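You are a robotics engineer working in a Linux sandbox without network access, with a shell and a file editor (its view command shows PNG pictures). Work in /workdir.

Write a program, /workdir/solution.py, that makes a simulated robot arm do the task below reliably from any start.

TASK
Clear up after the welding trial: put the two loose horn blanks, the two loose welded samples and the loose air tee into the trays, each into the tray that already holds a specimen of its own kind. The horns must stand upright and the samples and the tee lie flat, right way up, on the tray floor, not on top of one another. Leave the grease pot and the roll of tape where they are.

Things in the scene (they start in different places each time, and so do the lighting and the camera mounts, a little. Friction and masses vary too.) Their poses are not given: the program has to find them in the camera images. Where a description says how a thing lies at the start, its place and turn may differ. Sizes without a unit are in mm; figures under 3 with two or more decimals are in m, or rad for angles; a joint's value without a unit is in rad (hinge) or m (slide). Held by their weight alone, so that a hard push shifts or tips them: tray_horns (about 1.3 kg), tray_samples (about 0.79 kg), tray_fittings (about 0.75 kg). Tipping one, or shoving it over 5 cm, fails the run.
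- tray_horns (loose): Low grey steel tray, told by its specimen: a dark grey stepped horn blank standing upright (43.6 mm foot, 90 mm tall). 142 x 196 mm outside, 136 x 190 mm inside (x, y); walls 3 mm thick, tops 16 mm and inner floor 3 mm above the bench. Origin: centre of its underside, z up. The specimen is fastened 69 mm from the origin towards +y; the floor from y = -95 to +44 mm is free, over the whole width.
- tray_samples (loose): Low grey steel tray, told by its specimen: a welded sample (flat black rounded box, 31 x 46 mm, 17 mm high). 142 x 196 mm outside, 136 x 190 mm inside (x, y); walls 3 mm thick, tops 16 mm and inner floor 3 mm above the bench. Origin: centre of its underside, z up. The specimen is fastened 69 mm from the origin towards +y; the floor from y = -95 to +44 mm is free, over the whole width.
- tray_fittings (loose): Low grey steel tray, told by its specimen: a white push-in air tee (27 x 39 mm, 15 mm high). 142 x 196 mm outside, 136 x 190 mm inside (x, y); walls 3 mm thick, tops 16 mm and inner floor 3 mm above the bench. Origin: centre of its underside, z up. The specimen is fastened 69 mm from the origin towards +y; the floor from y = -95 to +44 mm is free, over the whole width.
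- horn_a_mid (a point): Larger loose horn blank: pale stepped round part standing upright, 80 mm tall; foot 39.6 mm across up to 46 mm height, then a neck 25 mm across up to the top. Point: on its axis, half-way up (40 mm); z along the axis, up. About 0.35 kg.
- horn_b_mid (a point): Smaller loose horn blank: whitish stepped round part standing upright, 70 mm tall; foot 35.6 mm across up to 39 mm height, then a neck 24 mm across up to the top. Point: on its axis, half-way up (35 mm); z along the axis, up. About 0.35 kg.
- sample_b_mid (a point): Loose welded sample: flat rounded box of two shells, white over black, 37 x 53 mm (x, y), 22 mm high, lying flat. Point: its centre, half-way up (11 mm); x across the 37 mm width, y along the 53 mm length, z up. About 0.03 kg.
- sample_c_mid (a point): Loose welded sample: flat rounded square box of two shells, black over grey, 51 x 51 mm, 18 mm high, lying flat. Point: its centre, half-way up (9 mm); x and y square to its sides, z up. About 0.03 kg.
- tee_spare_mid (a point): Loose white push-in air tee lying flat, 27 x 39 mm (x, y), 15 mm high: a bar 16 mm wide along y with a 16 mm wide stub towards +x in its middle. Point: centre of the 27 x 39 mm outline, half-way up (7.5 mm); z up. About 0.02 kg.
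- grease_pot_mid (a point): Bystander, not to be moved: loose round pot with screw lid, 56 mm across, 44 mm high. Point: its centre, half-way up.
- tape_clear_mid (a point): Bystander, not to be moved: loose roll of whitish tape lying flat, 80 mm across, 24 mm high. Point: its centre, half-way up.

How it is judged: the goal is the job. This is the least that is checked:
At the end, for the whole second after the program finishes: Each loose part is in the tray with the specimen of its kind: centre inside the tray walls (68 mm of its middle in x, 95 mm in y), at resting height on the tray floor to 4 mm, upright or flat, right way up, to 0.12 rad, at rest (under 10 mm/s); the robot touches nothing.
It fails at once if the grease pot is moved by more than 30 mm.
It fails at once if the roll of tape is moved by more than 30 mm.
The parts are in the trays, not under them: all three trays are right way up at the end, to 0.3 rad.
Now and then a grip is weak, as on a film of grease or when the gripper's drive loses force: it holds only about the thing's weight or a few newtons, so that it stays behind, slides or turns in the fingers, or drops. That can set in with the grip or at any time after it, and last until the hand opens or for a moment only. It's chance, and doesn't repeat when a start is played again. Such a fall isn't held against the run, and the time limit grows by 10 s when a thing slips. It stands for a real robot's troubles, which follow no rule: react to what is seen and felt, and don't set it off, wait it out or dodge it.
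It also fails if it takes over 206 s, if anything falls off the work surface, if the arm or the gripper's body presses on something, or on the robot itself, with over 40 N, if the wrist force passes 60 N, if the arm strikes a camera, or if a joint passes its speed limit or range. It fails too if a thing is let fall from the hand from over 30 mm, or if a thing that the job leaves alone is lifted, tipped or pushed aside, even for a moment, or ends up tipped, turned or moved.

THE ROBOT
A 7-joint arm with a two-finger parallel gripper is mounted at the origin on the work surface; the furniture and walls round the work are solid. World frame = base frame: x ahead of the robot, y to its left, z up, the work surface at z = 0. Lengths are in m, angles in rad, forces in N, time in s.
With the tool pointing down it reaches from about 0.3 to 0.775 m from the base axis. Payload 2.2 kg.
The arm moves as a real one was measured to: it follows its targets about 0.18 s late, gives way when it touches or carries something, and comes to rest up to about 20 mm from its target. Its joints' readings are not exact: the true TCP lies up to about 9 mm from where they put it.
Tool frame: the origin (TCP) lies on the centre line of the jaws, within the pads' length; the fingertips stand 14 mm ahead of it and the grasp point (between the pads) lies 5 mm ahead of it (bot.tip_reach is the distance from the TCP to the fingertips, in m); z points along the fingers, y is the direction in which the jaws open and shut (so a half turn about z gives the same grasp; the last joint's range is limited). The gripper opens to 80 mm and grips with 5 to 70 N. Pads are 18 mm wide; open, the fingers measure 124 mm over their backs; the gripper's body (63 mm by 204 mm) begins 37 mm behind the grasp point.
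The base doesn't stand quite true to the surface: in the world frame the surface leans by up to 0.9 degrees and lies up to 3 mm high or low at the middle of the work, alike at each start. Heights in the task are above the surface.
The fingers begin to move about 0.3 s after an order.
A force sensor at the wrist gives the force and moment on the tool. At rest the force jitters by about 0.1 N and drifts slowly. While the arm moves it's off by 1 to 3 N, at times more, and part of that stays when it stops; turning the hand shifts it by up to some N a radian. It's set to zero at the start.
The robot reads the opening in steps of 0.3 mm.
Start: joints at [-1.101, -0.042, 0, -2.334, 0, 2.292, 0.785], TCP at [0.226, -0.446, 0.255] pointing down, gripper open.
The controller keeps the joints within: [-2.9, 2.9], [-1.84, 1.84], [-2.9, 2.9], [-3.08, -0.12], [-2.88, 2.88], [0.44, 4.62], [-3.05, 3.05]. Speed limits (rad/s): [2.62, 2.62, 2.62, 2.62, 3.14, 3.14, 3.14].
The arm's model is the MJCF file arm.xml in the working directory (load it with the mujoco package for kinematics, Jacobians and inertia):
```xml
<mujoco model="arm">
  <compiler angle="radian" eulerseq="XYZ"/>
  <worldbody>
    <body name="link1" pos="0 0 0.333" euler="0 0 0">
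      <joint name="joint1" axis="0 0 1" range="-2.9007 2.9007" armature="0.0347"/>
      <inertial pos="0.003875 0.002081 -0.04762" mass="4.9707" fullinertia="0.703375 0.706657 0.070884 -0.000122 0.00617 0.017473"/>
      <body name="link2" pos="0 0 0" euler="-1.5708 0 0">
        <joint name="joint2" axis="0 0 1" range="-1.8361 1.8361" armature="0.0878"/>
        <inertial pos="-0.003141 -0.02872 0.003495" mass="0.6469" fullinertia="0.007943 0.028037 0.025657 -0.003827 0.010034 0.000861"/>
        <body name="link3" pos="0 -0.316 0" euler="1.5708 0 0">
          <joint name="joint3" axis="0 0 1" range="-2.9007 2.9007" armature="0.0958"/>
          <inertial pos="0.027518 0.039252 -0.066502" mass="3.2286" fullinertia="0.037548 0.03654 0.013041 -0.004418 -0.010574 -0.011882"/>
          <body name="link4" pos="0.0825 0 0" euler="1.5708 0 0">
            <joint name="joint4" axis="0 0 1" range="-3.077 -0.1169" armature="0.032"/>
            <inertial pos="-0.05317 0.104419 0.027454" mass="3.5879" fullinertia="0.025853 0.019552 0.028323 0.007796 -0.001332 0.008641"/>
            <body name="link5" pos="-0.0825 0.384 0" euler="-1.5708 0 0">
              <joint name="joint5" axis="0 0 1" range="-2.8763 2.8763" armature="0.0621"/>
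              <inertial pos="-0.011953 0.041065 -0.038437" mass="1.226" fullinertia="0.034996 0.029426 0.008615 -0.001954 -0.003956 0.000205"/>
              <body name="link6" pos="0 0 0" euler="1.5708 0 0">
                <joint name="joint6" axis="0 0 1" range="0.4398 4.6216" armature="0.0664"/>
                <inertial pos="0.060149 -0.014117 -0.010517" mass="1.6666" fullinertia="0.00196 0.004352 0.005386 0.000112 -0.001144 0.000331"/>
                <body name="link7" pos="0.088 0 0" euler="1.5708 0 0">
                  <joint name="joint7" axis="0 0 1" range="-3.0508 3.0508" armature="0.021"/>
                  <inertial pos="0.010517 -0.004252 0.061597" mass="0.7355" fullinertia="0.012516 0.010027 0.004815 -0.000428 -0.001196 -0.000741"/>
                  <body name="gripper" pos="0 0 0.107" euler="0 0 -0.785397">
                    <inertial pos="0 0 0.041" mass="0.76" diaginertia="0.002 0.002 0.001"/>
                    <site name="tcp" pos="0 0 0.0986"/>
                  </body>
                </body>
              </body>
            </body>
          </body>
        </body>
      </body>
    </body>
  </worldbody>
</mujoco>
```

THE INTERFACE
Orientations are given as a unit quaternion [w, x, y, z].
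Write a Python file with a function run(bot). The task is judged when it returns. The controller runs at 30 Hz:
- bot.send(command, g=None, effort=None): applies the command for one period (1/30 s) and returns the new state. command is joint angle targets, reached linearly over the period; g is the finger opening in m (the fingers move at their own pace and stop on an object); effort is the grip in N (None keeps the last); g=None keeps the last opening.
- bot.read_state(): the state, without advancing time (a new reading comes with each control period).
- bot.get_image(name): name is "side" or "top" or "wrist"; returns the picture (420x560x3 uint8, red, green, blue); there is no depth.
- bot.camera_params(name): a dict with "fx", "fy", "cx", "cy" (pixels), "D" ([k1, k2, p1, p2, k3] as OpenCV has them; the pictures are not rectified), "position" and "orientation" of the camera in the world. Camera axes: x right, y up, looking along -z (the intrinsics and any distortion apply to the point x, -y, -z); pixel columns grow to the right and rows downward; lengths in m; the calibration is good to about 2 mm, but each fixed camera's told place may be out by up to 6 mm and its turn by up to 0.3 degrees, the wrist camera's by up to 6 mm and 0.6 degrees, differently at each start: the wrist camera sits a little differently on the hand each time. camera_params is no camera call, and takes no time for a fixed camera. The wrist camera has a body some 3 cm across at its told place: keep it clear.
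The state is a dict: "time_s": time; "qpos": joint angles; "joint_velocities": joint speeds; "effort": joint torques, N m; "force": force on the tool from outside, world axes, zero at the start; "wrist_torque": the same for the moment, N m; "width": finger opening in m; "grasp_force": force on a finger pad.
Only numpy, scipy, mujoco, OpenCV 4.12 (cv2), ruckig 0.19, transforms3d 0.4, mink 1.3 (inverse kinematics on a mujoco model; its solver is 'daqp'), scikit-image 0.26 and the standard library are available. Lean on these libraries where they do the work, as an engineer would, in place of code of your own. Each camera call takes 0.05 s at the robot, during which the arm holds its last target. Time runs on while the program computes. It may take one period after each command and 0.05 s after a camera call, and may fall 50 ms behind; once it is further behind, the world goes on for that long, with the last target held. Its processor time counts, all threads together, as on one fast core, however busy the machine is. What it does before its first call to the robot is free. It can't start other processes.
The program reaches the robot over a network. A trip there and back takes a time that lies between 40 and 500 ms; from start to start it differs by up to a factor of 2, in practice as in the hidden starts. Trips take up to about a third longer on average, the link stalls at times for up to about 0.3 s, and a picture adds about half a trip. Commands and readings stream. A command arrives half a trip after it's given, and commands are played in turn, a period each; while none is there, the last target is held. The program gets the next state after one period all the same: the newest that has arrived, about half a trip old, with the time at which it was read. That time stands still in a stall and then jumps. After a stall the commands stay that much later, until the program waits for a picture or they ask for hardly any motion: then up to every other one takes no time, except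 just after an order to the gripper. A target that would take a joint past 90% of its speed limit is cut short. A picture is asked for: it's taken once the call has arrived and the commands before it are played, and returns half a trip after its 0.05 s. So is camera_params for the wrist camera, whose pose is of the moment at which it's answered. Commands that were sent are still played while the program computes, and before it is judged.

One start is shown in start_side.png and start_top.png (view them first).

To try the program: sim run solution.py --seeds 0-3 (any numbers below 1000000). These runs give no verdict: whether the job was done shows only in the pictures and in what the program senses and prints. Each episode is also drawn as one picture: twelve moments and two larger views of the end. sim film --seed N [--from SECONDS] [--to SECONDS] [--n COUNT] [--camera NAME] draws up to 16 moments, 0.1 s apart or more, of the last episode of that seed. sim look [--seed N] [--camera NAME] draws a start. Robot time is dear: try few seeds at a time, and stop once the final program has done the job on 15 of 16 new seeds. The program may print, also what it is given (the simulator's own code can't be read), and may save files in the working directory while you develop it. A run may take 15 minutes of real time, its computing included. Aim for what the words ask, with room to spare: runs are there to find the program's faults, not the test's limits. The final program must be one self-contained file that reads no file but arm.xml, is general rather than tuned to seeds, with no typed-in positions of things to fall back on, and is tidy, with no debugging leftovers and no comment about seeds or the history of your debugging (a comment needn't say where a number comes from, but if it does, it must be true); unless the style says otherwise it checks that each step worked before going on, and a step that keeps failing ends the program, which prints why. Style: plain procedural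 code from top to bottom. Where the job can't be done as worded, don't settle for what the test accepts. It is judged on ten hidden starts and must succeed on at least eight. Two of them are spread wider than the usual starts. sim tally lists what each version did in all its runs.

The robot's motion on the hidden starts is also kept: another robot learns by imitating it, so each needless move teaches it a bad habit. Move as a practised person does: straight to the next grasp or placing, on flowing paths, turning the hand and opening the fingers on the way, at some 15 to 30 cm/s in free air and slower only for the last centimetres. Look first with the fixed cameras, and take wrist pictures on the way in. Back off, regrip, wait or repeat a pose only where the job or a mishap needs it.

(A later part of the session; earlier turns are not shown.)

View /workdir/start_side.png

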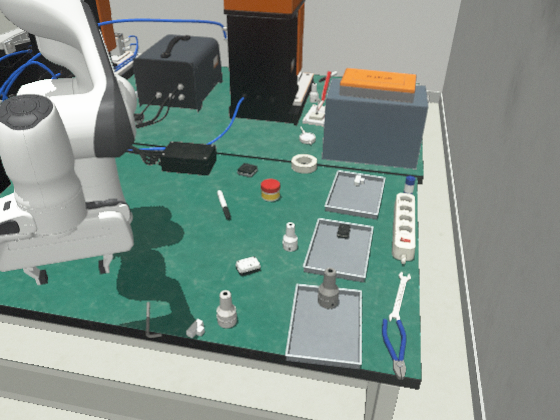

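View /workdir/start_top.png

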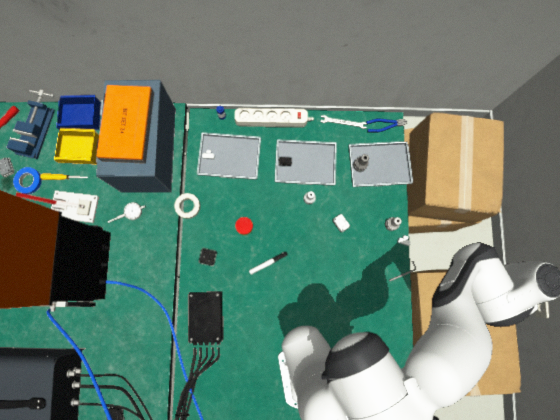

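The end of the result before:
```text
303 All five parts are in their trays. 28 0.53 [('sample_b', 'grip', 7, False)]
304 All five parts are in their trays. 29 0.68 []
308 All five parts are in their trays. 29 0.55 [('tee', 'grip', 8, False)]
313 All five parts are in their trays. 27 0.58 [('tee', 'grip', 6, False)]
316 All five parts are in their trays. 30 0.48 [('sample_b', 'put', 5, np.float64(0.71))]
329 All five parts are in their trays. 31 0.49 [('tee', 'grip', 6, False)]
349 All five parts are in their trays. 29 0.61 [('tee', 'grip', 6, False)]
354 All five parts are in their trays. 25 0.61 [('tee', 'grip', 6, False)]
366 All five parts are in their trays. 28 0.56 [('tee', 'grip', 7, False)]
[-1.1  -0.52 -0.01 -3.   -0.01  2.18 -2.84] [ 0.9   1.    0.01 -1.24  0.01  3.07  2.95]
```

```bash
cd /workdir && sed -i 's/^    bad=\[e/    if q[:,3].min()<-2.85: i=q[:,3].argmin(); print(k,"q4",q[i,3].round(2),P[i].round(2))\n    bad=[e/' dev/fake2.py && OMP_NUM_THREADS=1 python dev/fake2.py | grep q4; sim run solution.py --seeds 316,345,359,318
```

```text
303 q4 -2.9 [ 0.31 -0.12  0.22 -1.14  0.  ]
369 q4 -3.0 [ 0.3   0.08  0.06 -1.29  0.  ]
377 q4 -2.91 [ 0.31 -0.13  0.21 -1.14  0.  ]
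seed 316: ran (40.07 s, 0.6 s of it while the program computed)
  peaks (forces smoothed over 0.04 s; joint_speed as a share of its limit): {'wrist_N': 6.88, 'joint_speed': 0.52}
  printed:
    All five parts are in their trays.
seed 345: ran (37.68 s, 0.54 s of it while the program computed)
  peaks (forces smoothed over 0.04 s; joint_speed as a share of its limit): {'wrist_N': 7.47, 'joint_speed': 0.47}
  printed:
    All five parts are in their trays.
seed 359: ran (40.13 s, 0.59 s of it while the program computed)
  peaks (forces smoothed over 0.04 s; joint_speed as a share of its limit): {'wrist_N': 6.31, 'joint_speed': 0.46}
  printed:
    All five parts are in their trays.
seed 318: ran (36.2 s, 0.53 s of it while the program computed)
  peaks (forces smoothed over 0.04 s; joint_speed as a share of its limit): {'wrist_N': 9.21, 'joint_speed': 0.48}
  printed:
    All five parts are in their trays.
seed 316 drawn, picture: /workdir/pics/film_48_316.png
seed 318 drawn, picture: /workdir/pics/film_48_318.png
seed 345 drawn, picture: /workdir/pics/film_48_345.png
seed 359 drawn, picture: /workdir/pics/film_48_359.png
4 run
```

```bash
cd /workdir && python dev/ends.py 316 318 345 359; PYTHONPATH=dev python - <<'EOF'
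from ed import *
rep("""REACH = 0.76
""","""REACH = 0.76
INNER_LIMIT = 0.34  # a path keeps this far from the base if it can
""")
rep("""        strays = np.hypot(*level[:, :2].T).max() > REACH or level[:, 1].min() < min(start[1], goal[1], RIGHT_LIMIT) - MM
        options.append((cost + strays, level, need))
""","""        radius = np.hypot(*level[:, :2].T)
        strays = radius.max() > REACH or level[:, 1].min() < min(start[1], goal[1], RIGHT_LIMIT) - MM
        options.append((cost + strays + 10 * max(INNER_LIMIT - radius.min(), 0), level, need))
""")
rep("    path = plan(arm.pose, pose, bars, posts)\n","    path = plan(arm.pose, pose, bars, posts, bows=(0.0, -0.08, 0.08))\n")
save()
EOF
python - <<'EOF'
s=open('/workdir/dev/fake2.py').read()
s=s.replace("Q=[]\n","""Q=[]; BW=[]
pl=S.plan
def pl2(a,b,*x,**k):
    p=pl(a,b,*x,**k)
    if 'bows' in k:
        c=(b-a)[:2]; d=p[:,:2]-a[:2]; BW.append(abs(d[:,0]*c[1]-d[:,1]*c[0]).max()/(c@c))
    return p
S.plan=pl2
""",1)+"print('bowed approaches',np.mean(np.array(BW)>.01))\n"
open('/workdir/dev/fake2.py','w').write(s)
EOF
OMP_NUM_THREADS=1 python dev/fake2.py
```

View /workdir/dev/m.png

```text
303 All five parts are in their trays. 28 0.53 [('sample_b', 'grip', 7, False)]
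304 All five parts are in their trays. 29 0.68 []
308 All five parts are in their trays. 29 0.55 [('tee', 'grip', 8, False)]
313 All five parts are in their trays. 27 0.58 [('tee', 'grip', 6, False)]
316 All five parts are in their trays. 30 0.48 [('sample_b', 'put', 5, np.float64(0.71))]
329 All five parts are in their trays. 31 0.49 [('tee', 'grip', 6, False)]
349 All five parts are in their trays. 29 0.61 [('tee', 'grip', 6, False)]
354 All five parts are in their trays. 25 0.61 [('tee', 'grip', 6, False)]
366 All five parts are in their trays. 28 0.56 [('tee', 'grip', 7, False)]
[-1.1  -0.41 -0.01 -2.84 -0.01  2.18 -2.84] [ 0.9   1.    0.01 -1.24  0.01  3.    2.95]
bowed approaches 0.08888888888888889
```

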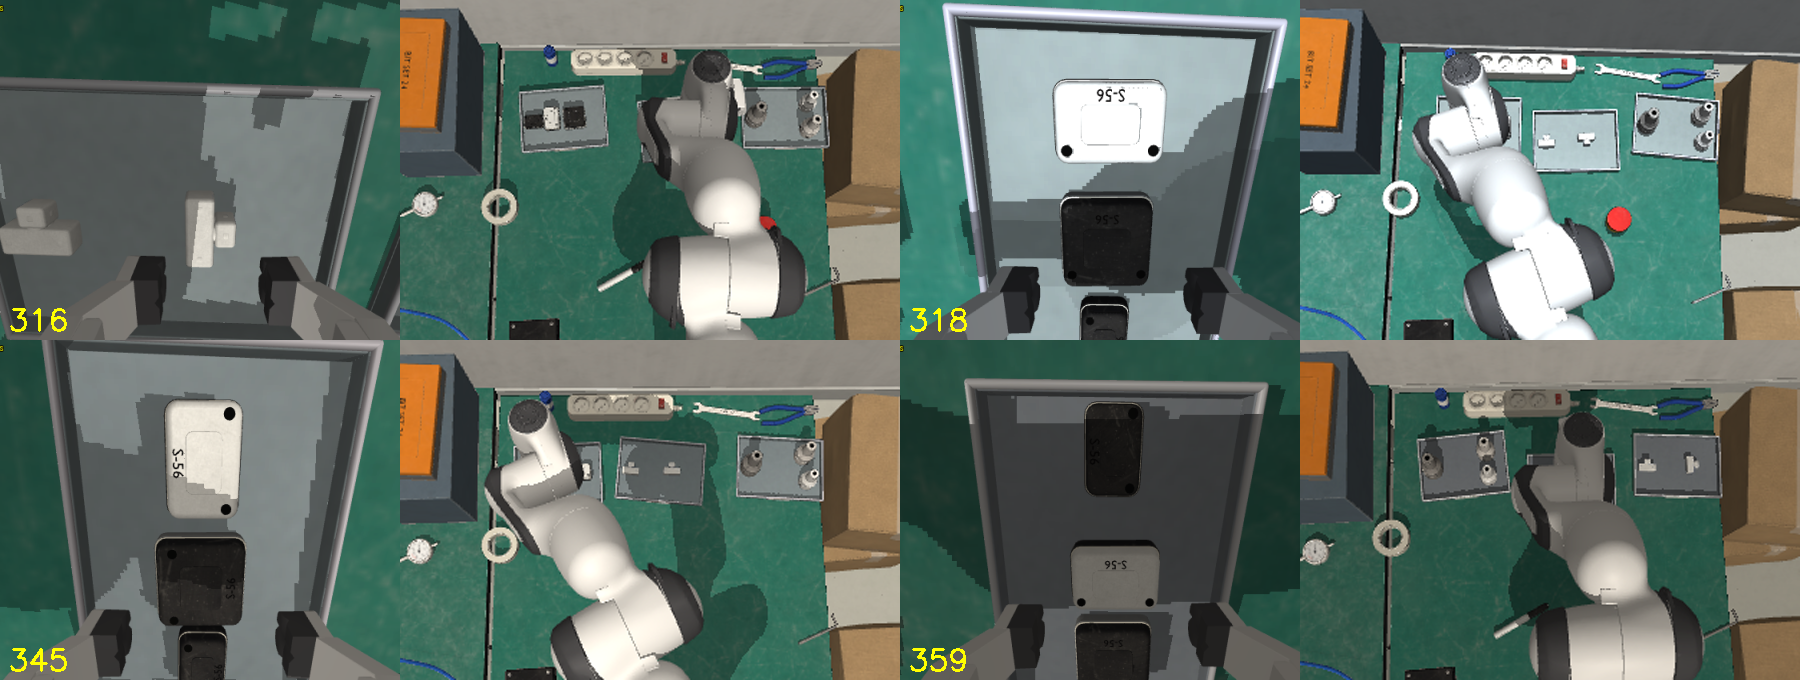

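```bash
cd /workdir && PYTHONPATH=dev python - <<'EOF'
from ed import *
rep("""    cost = 0.15 * astray + 2 * MM * np.abs(poses[:, 3] - arm.pose[3]) - np.minimum(room, 14 * MM) + ~reachable
""","""    enough = 14 * MM if taken else 10 * MM
    cost = 0.15 * astray + 2 * MM * np.abs(poses[:, 3] - arm.pose[3]) - np.minimum(room, enough) + ~reachable
""")
save()
EOF
sed -i "s/if e\[2\]<9\]/if e[2]<(10 if e[1]=='put' else 6)]/" dev/fake2.py; OMP_NUM_THREADS=1 python dev/fake2.py
```

```text
304 All five parts are in their trays. 29 0.68 []
336 All five parts are in their trays. 26 0.5 [('sample_b', 'put', 9, np.float64(0.59))]
371 All five parts are in their trays. 25 0.57 [('sample_c', 'put', 9, np.float64(0.66))]
[-1.1  -0.41 -0.01 -2.84 -0.01  2.18 -2.84] [ 0.9   0.99  0.01 -1.24  0.01  3.    2.95]
bowed approaches 0.08888888888888889
```

```bash
cd /workdir && awk 'length>120{print FILENAME": "FNR}' solution.py; python - <<'EOF'
import re,collections
s=open('solution.py').read()
c=collections.Counter(re.findall(r'[A-Za-z_]\w*',s))
print([n for n in re.findall(r'^(?:def )?([A-Za-z_]\w*)(?:\(| =)',s,re.M) if c[n]<2])
EOF
grep -n -i "seed\|debug\|print(" solution.py; md5sum solution.py; sim run solution.py --seeds 400-403 && python dev/ends.py 400 401 402 403
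```

View /workdir/dev/m.png

```text
[]
1041:            print(f"{part.name} is not where it should be; looking with the fixed cameras")
1053:            print(f"{part.name} was not gripped; trying again")
1061:        print(f"{part.name} may not be in its place; looking again")
1079:        print("All five parts are in their trays.")
1081:        print("Stopped:", reason)
f9e8819e2a851009bdd0af263bc3878a  solution.py
seed 400: ran (40.83 s, 0.53 s of it while the program computed)
  peaks (forces smoothed over 0.04 s; joint_speed as a share of its limit): {'wrist_N': 9.31, 'joint_speed': 0.45}
  printed:
    tee may not be in its place; looking again
    All five parts are in their trays.
seed 401: ran (39.88 s, 0.62 s of it while the program computed)
  peaks (forces smoothed over 0.04 s; joint_speed as a share of its limit): {'wrist_N': 7.01, 'joint_speed': 0.48}
  printed:
    All five parts are in their trays.
seed 402: ran (41.73 s, 0.55 s of it while the program computed)
  peaks (forces smoothed over 0.04 s; joint_speed as a share of its limit): {'wrist_N': 7.89, 'joint_speed': 0.46}
  printed:
    All five parts are in their trays.
seed 403: ran (41.17 s, 0.54 s of it while the program computed)
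  peaks (forces smoothed over 0.04 s; joint_speed as a share of its limit): {'wrist_N': 8.1, 'joint_speed': 0.46}
  printed:
    tee may not be in its place; looking again
    All five parts are in their trays.
seed 400 drawn, picture: /workdir/pics/film_52_400.png
seed 401 drawn, picture: /workdir/pics/film_52_401.png
seed 402 drawn, picture: /workdir/pics/film_52_402.png
seed 403 drawn, picture: /workdir/pics/film_52_403.png
4 run
```

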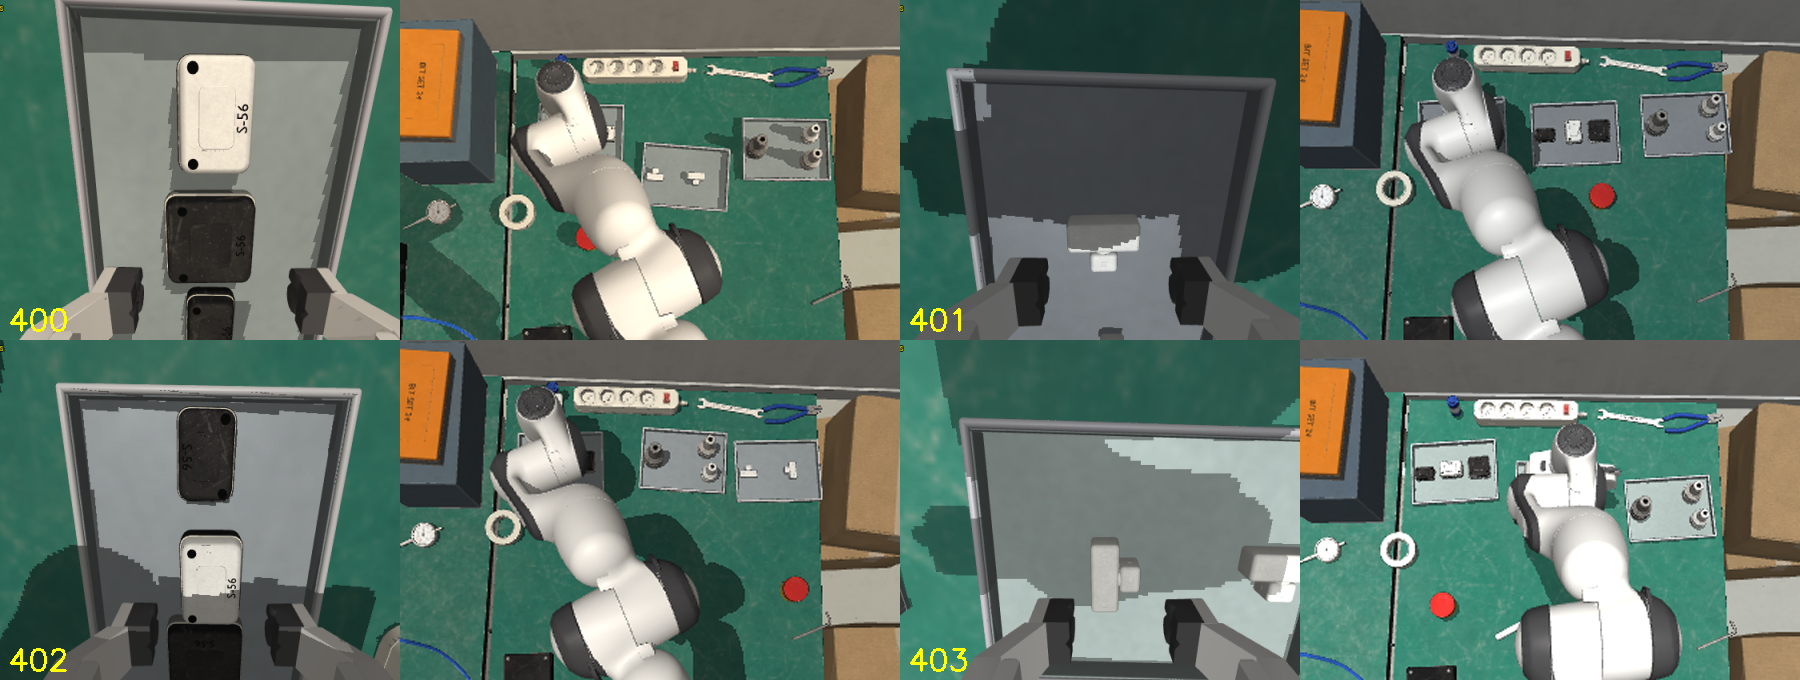

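```bash
cd /workdir && sim film --seed 403 --from 28 --to 41 --n 16 --camera wrist; sim film --seed 400 --from 14 --to 34 --n 16 --camera wrist
```

```text
picture: /workdir/pics/part_1_403.png
picture: /workdir/pics/part_2_400.png
```

View /workdir/pics/part_1_403.png

View /workdir/pics/part_2_400.png

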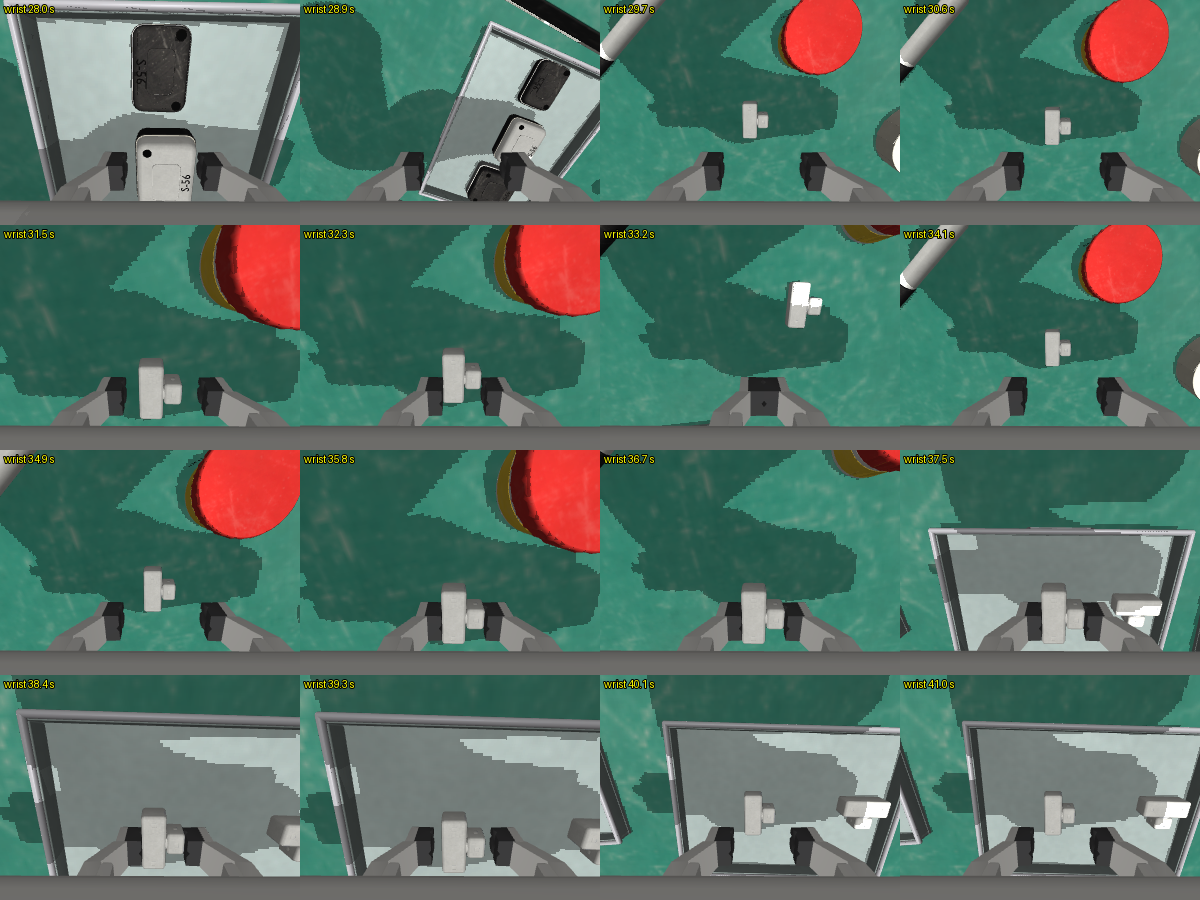

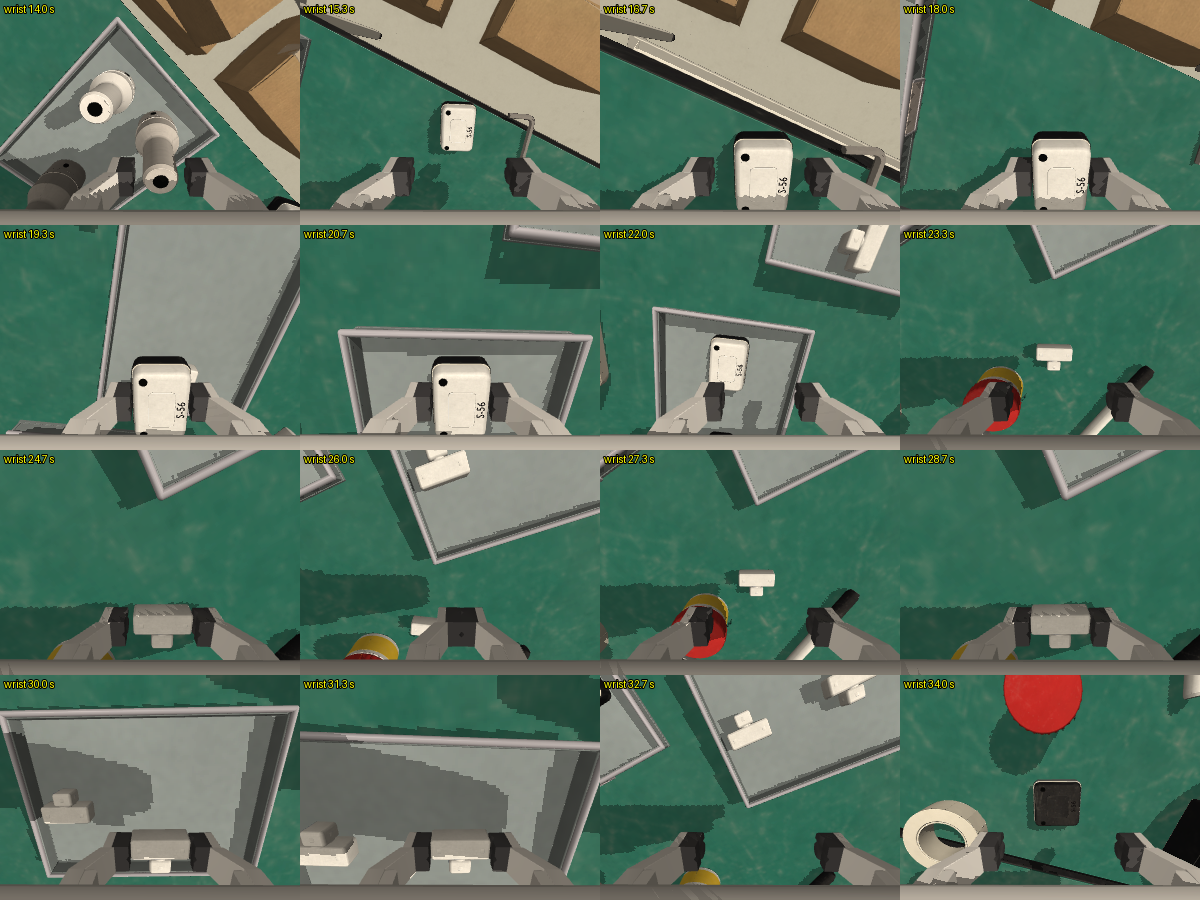

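```bash
cd /workdir && sim run solution.py --seeds 404-409 | grep -v drawn && python dev/ends.py 404 405 406 407 408 409
```

View /workdir/dev/m.png

```text
seed 404: ran (41.91 s, 0.61 s of it while the program computed)
  peaks (forces smoothed over 0.04 s; joint_speed as a share of its limit): {'wrist_N': 7.96, 'joint_speed': 0.48}
  printed:
    tee may not be in its place; looking again
    All five parts are in their trays.
seed 405: ran (39.0 s, 0.5 s of it while the program computed)
  peaks (forces smoothed over 0.04 s; joint_speed as a share of its limit): {'wrist_N': 7.61, 'joint_speed': 0.5}
  printed:
    All five parts are in their trays.
seed 406: ran (38.29 s, 0.53 s of it while the program computed)
  peaks (forces smoothed over 0.04 s; joint_speed as a share of its limit): {'wrist_N': 7.93, 'joint_speed': 0.42}
  printed:
    All five parts are in their trays.
seed 407: ran (38.93 s, 0.55 s of it while the program computed)
  peaks (forces smoothed over 0.04 s; joint_speed as a share of its limit): {'wrist_N': 11.88, 'joint_speed': 0.55}
  printed:
    All five parts are in their trays.
seed 408: ran (39.84 s, 0.54 s of it while the program computed)
  peaks (forces smoothed over 0.04 s; joint_speed as a share of its limit): {'wrist_N': 7.54, 'joint_speed': 0.47}
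  printed:
    All five parts are in their trays.
seed 409: ran (41.59 s, 0.55 s of it while the program computed)
  peaks (forces smoothed over 0.04 s; joint_speed as a share of its limit): {'wrist_N': 6.23, 'joint_speed': 0.46}
  printed:
    All five parts are in their trays.
6 run
```

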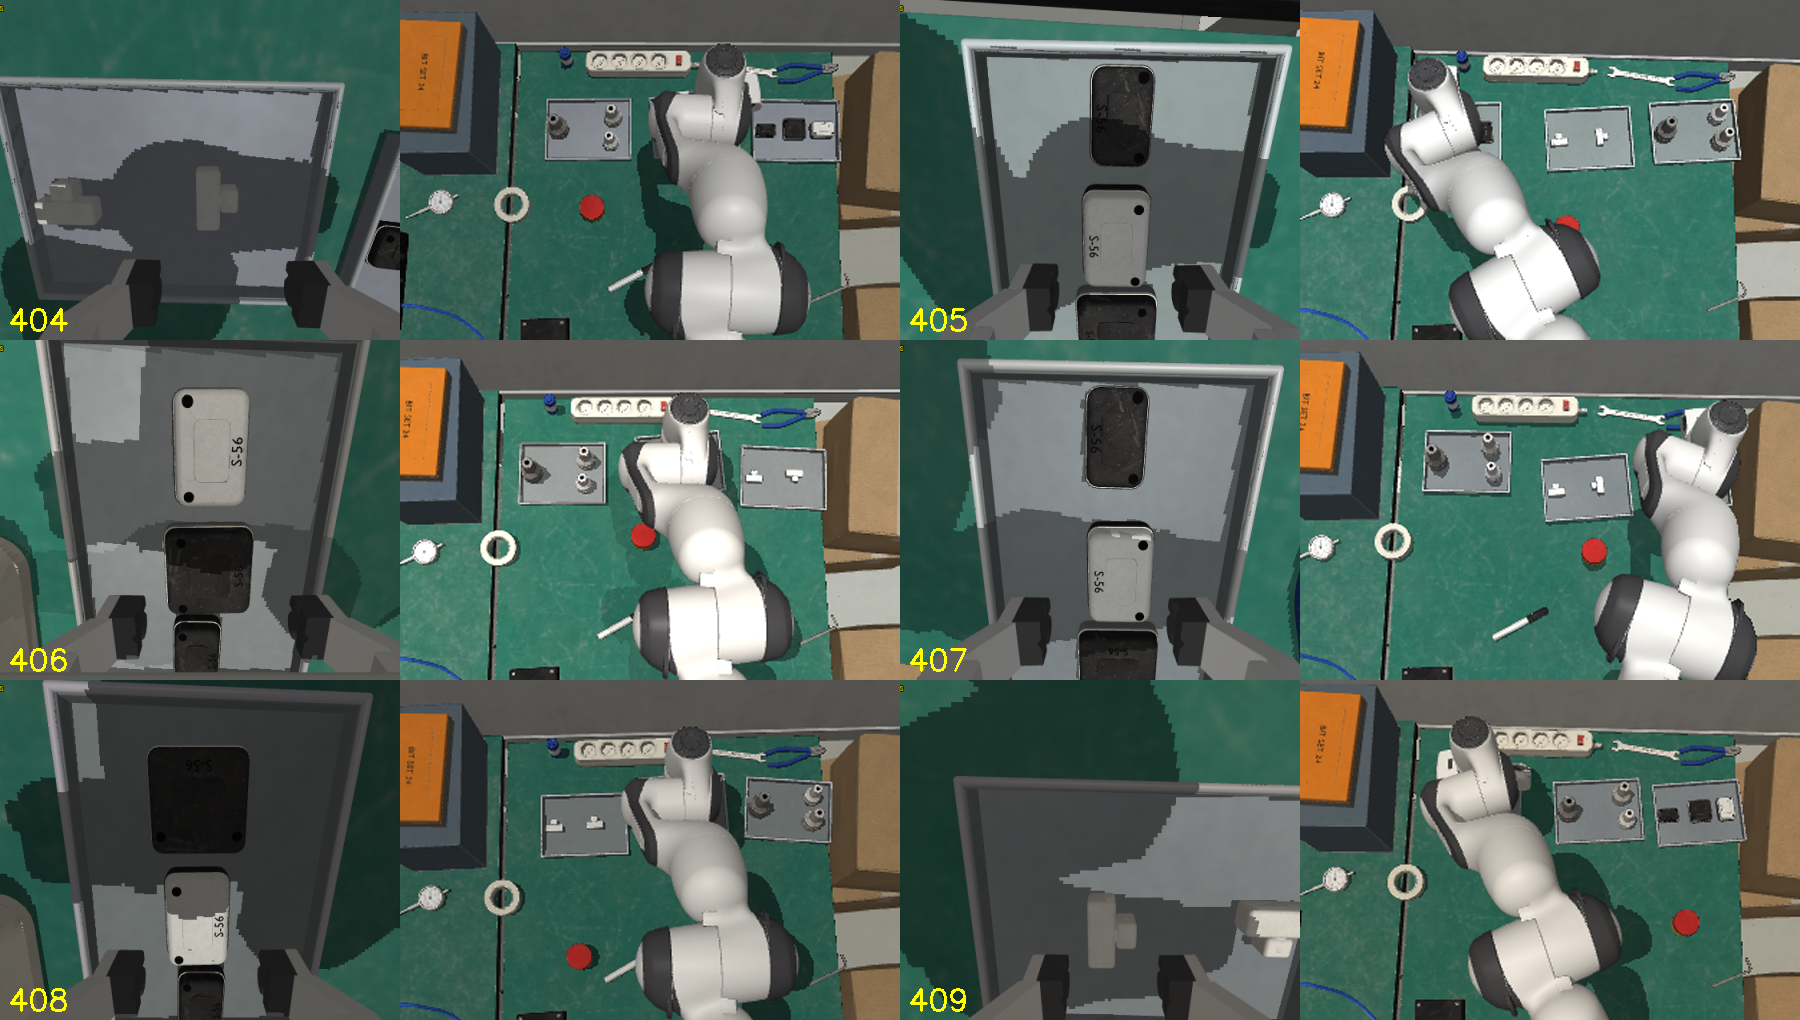

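```bash
cd /workdir && md5sum solution.py; sim film --seed 404 --from 29 --to 41 --n 16 --camera wrist; sim film --seed 403 --from 31.3 --to 32.8 --n 16 --camera wrist; sim tally | tail -4
```

```text
f9e8819e2a851009bdd0af263bc3878a  solution.py
picture: /workdir/pics/part_3_404.png
picture: /workdir/pics/part_4_403.png
version 12, dev/logged.py: 4 runs, on seeds 15,17-19; peak wrist force 13 N, highest fall 51 mm, largest shift of a thing to be left alone 0 mm
version 13, solution.py: 4 runs, on seeds 100-103; peak wrist force 9 N, highest fall 0 mm, largest shift of a thing to be left alone 0 mm
version 14, solution.py: 4 runs, on seeds 316,318,345,359; peak wrist force 9 N, highest fall 0 mm, largest shift of a thing to be left alone 0 mm
version 15, solution.py as it stands: 10 runs, on seeds 400-409; peak wrist force 12 N, highest fall 0 mm, largest shift of a thing to be left alone 0 mm
```

View /workdir/pics/part_3_404.png

View /workdir/pics/part_4_403.png

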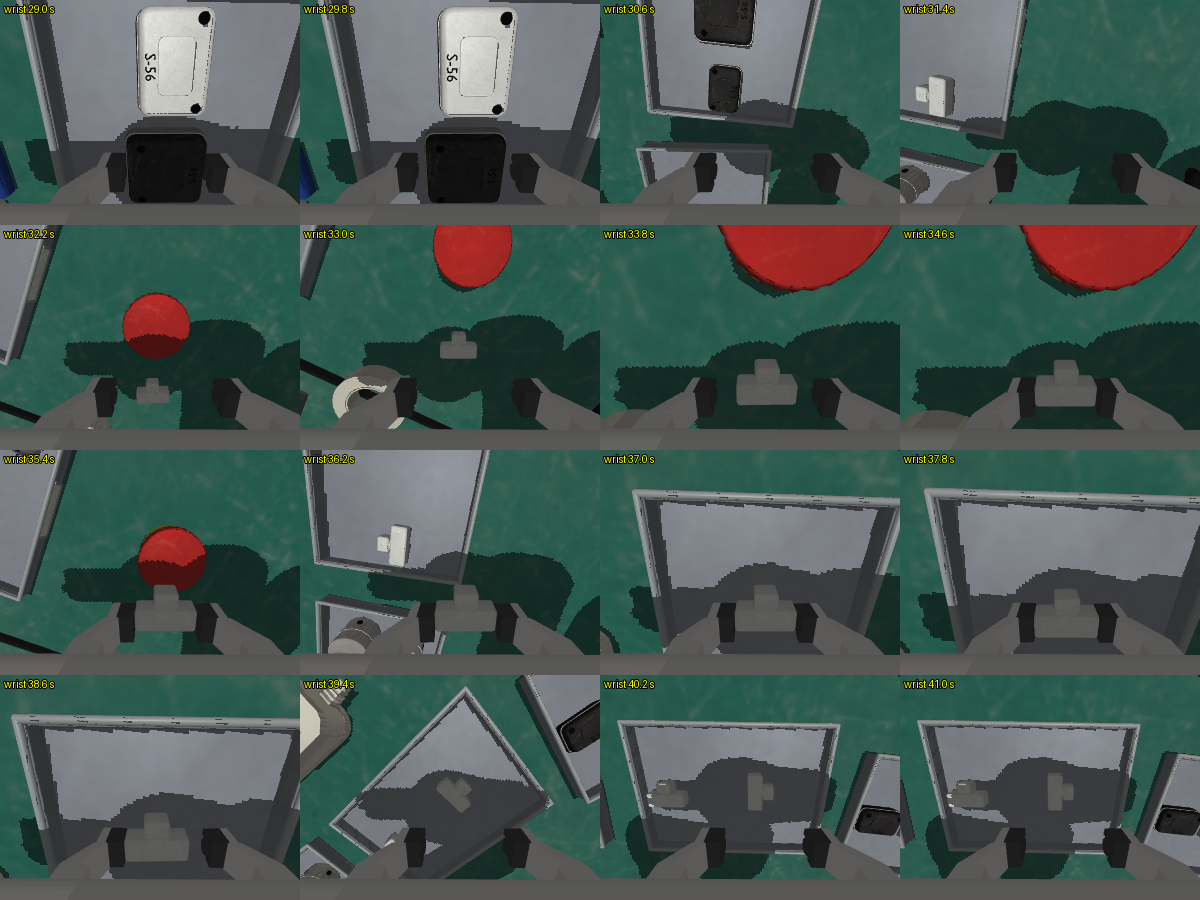

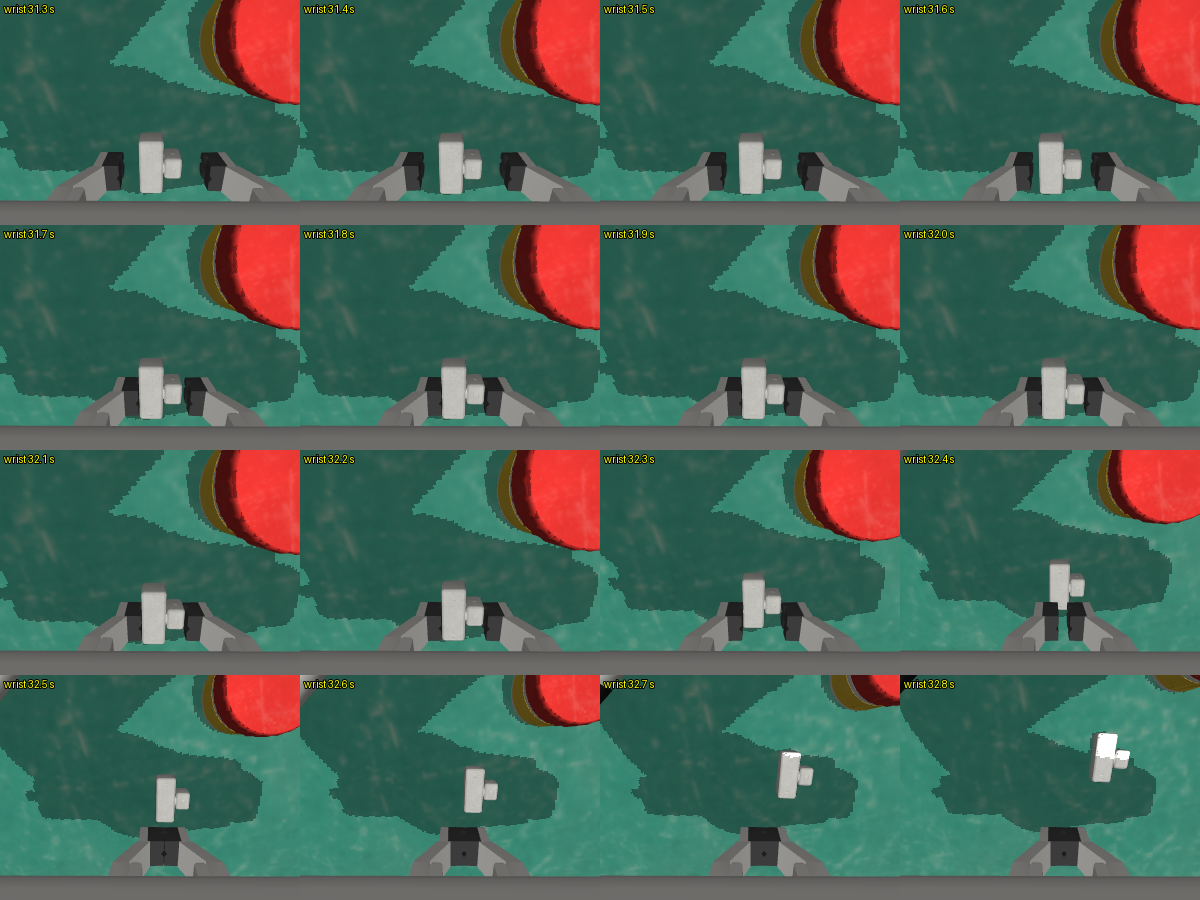

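```bash
cd /workdir && sim run solution.py --seeds 410-415 | grep -v drawn && python dev/ends.py 410 411 412 413 414 415; sim tally | tail -1; md5sum solution.py
```

View /workdir/dev/m.png

```text
seed 410: ran (38.68 s, 0.62 s of it while the program computed)
  peaks (forces smoothed over 0.04 s; joint_speed as a share of its limit): {'wrist_N': 8.77, 'joint_speed': 0.44}
  printed:
    All five parts are in their trays.
seed 411: ran (45.23 s, 0.56 s of it while the program computed)
  peaks (forces smoothed over 0.04 s; joint_speed as a share of its limit): {'wrist_N': 8.25, 'joint_speed': 0.46}
  printed:
    horn_a may not be in its place; looking again
    All five parts are in their trays.
seed 412: ran (42.4 s, 0.55 s of it while the program computed)
  peaks (forces smoothed over 0.04 s; joint_speed as a share of its limit): {'wrist_N': 9.12, 'joint_speed': 0.47}
  printed:
    tee may not be in its place; looking again
    All five parts are in their trays.
seed 413: ran (37.93 s, 0.61 s of it while the program computed)
  peaks (forces smoothed over 0.04 s; joint_speed as a share of its limit): {'wrist_N': 6.77, 'joint_speed': 0.41}
  printed:
    All five parts are in their trays.
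seed 414: ran (46.19 s, 0.59 s of it while the program computed)
  peaks (forces smoothed over 0.04 s; joint_speed as a share of its limit): {'wrist_N': 13.19, 'joint_speed': 0.45}
  printed:
    horn_b may not be in its place; looking again
    All five parts are in their trays.
seed 415: ran (35.09 s, 0.58 s of it while the program computed)
  peaks (forces smoothed over 0.04 s; joint_speed as a share of its limit): {'wrist_N': 6.45, 'joint_speed': 0.5}
  printed:
    All five parts are in their trays.
6 run
version 15, solution.py as it stands: 16 runs, on seeds 400-415; peak wrist force 13 N, highest fall 0 mm, largest shift of a thing to be left alone 0 mm
f9e8819e2a851009bdd0af263bc3878a  solution.py
```

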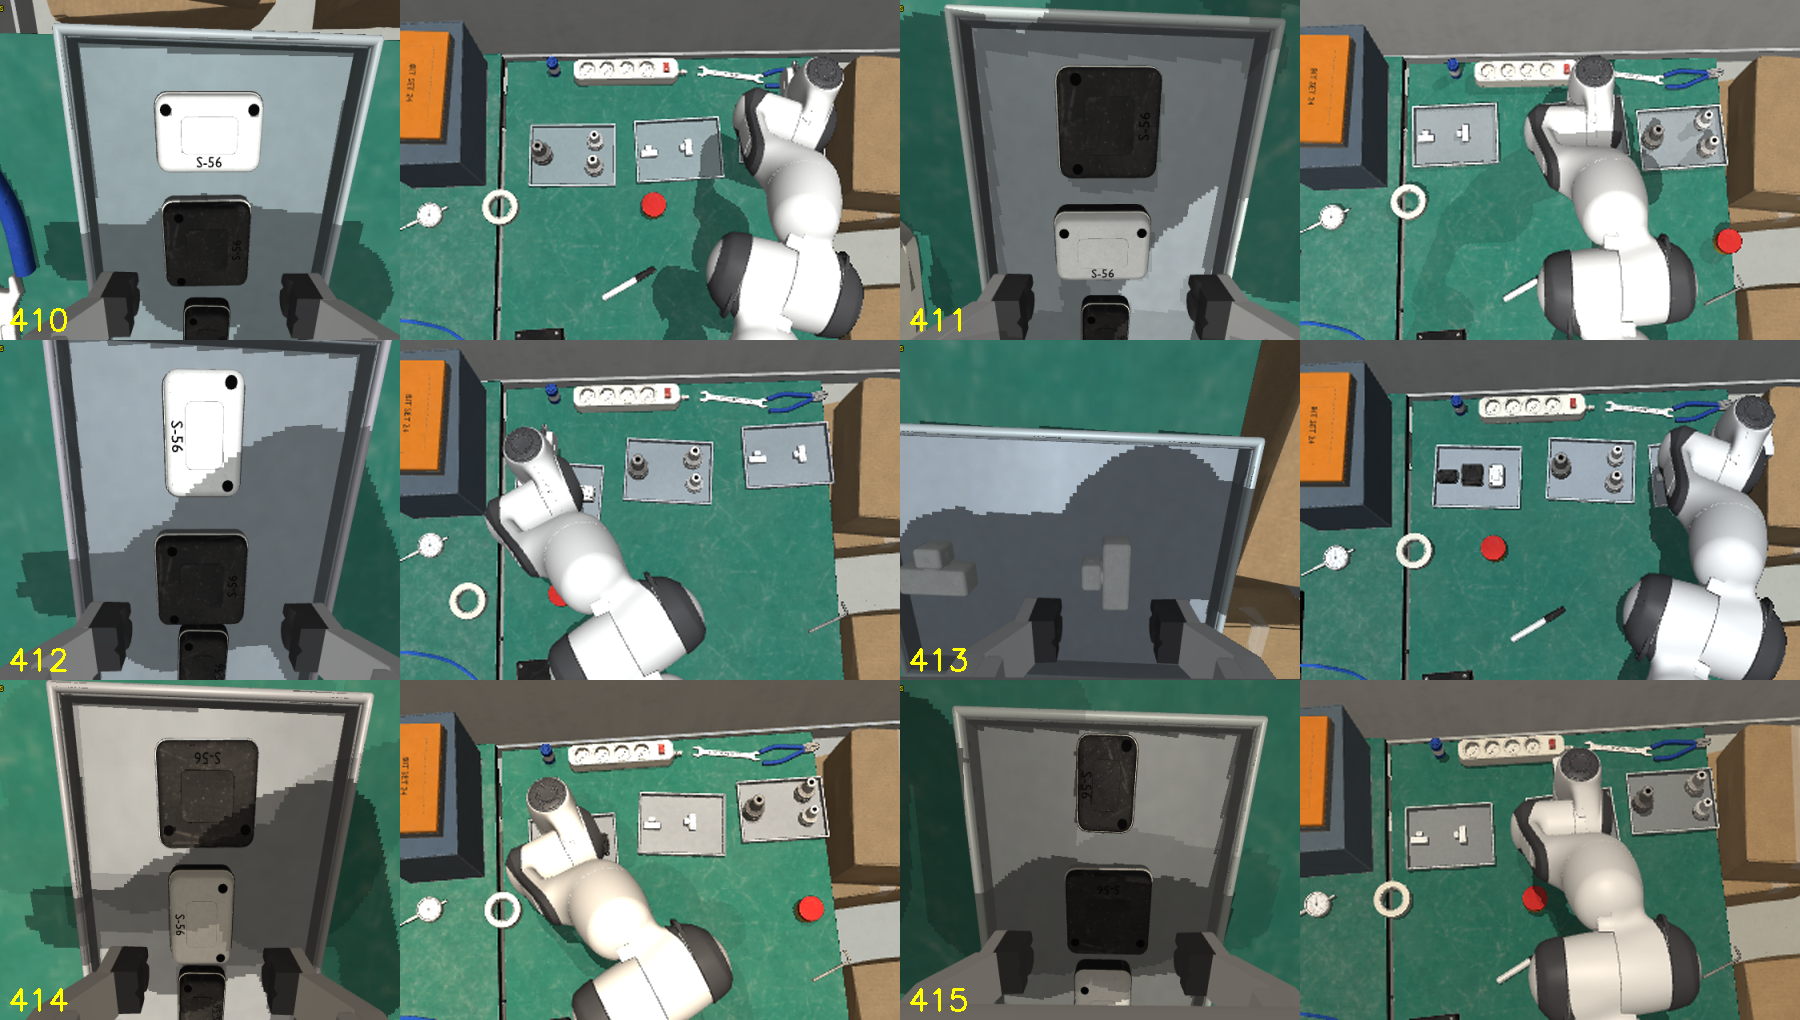

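```bash
cd /workdir && a=$(sim film --seed 411 --from 3 --to 19 --n 16 --camera wrist | sed 's/picture: //'); b=$(sim film --seed 414 --from 3 --to 19 --n 16 --camera wrist | sed 's/picture: //'); c=$(sim film --seed 412 --from 14 --to 34 --n 16 --camera wrist | sed 's/picture: //'); cp $a dev/m0.png; cp $b dev/m1.png; cp $c dev/m2.png
```

View /workdir/dev/m0.png

View /workdir/dev/m1.png

View /workdir/dev/m2.png

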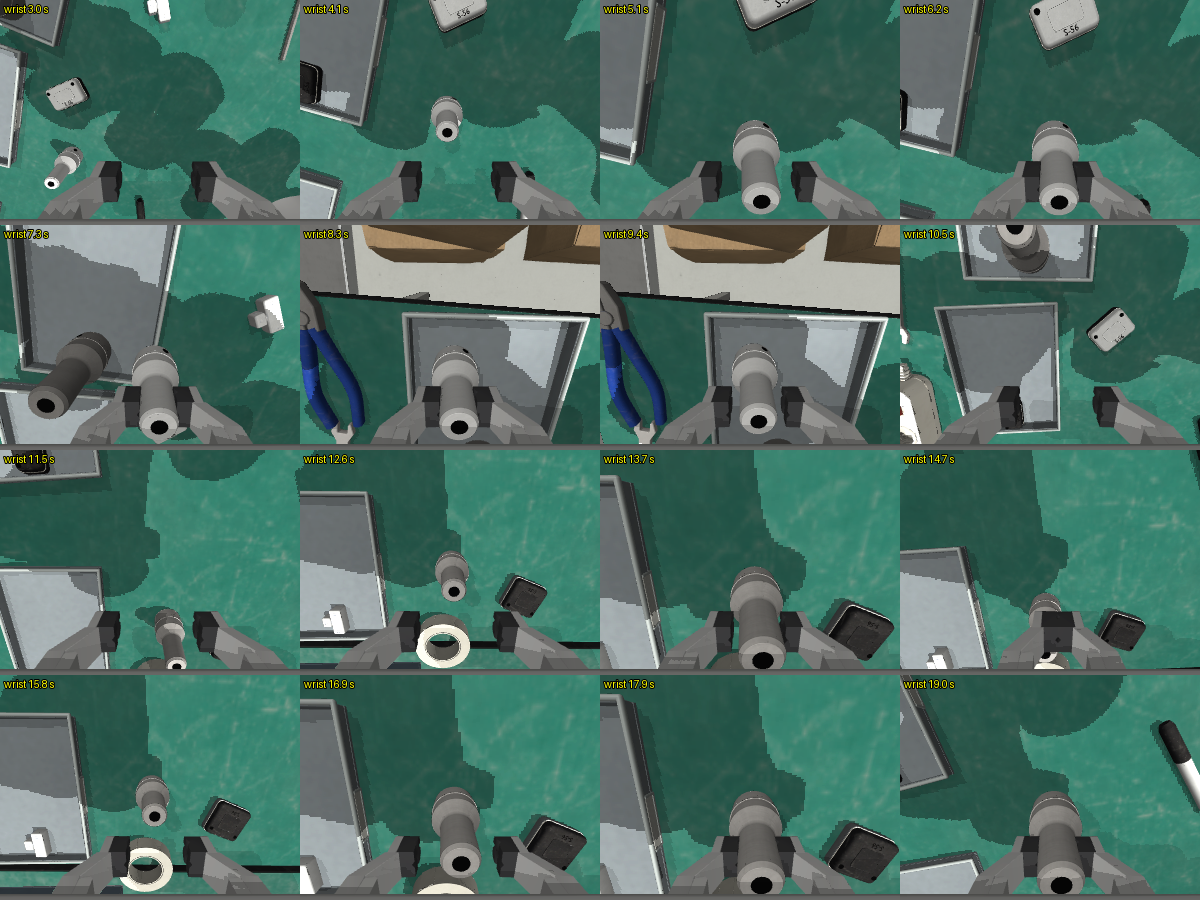

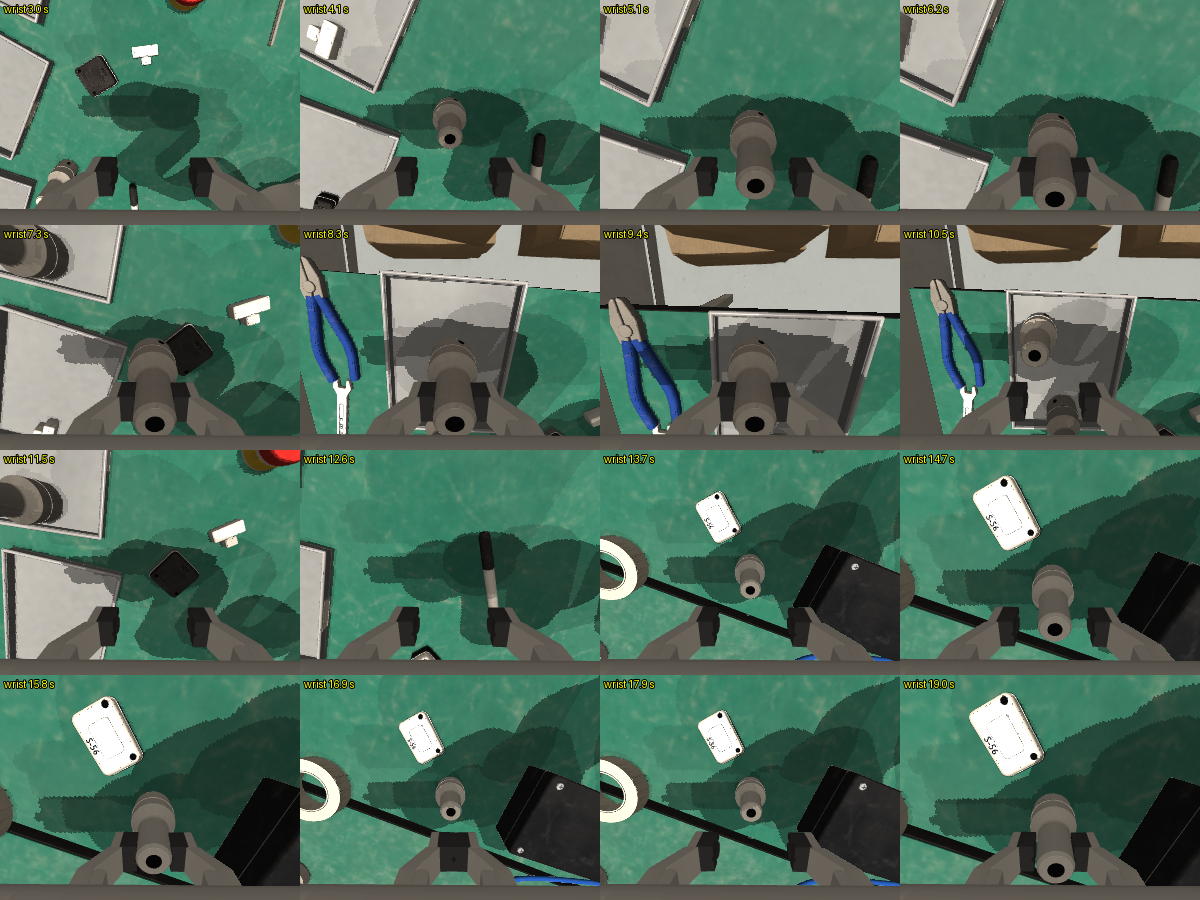

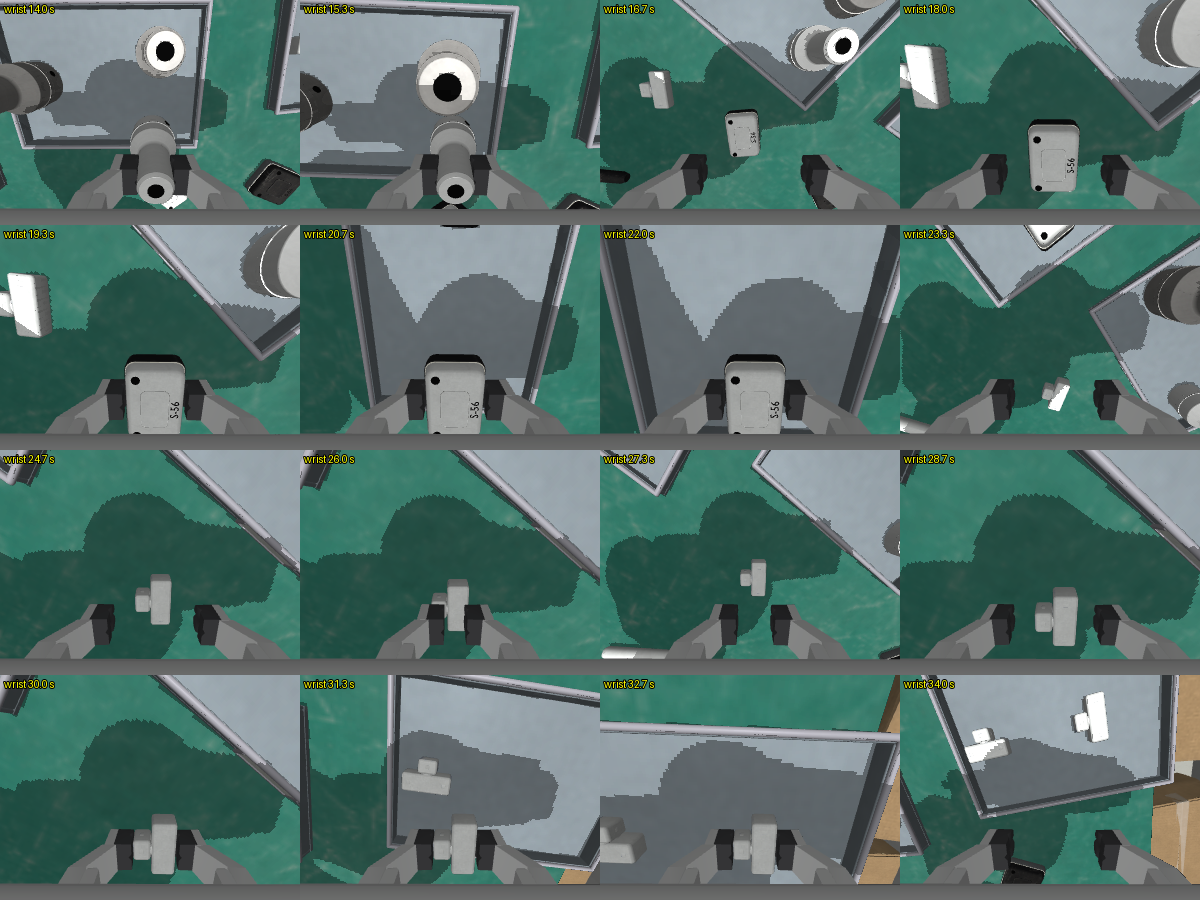

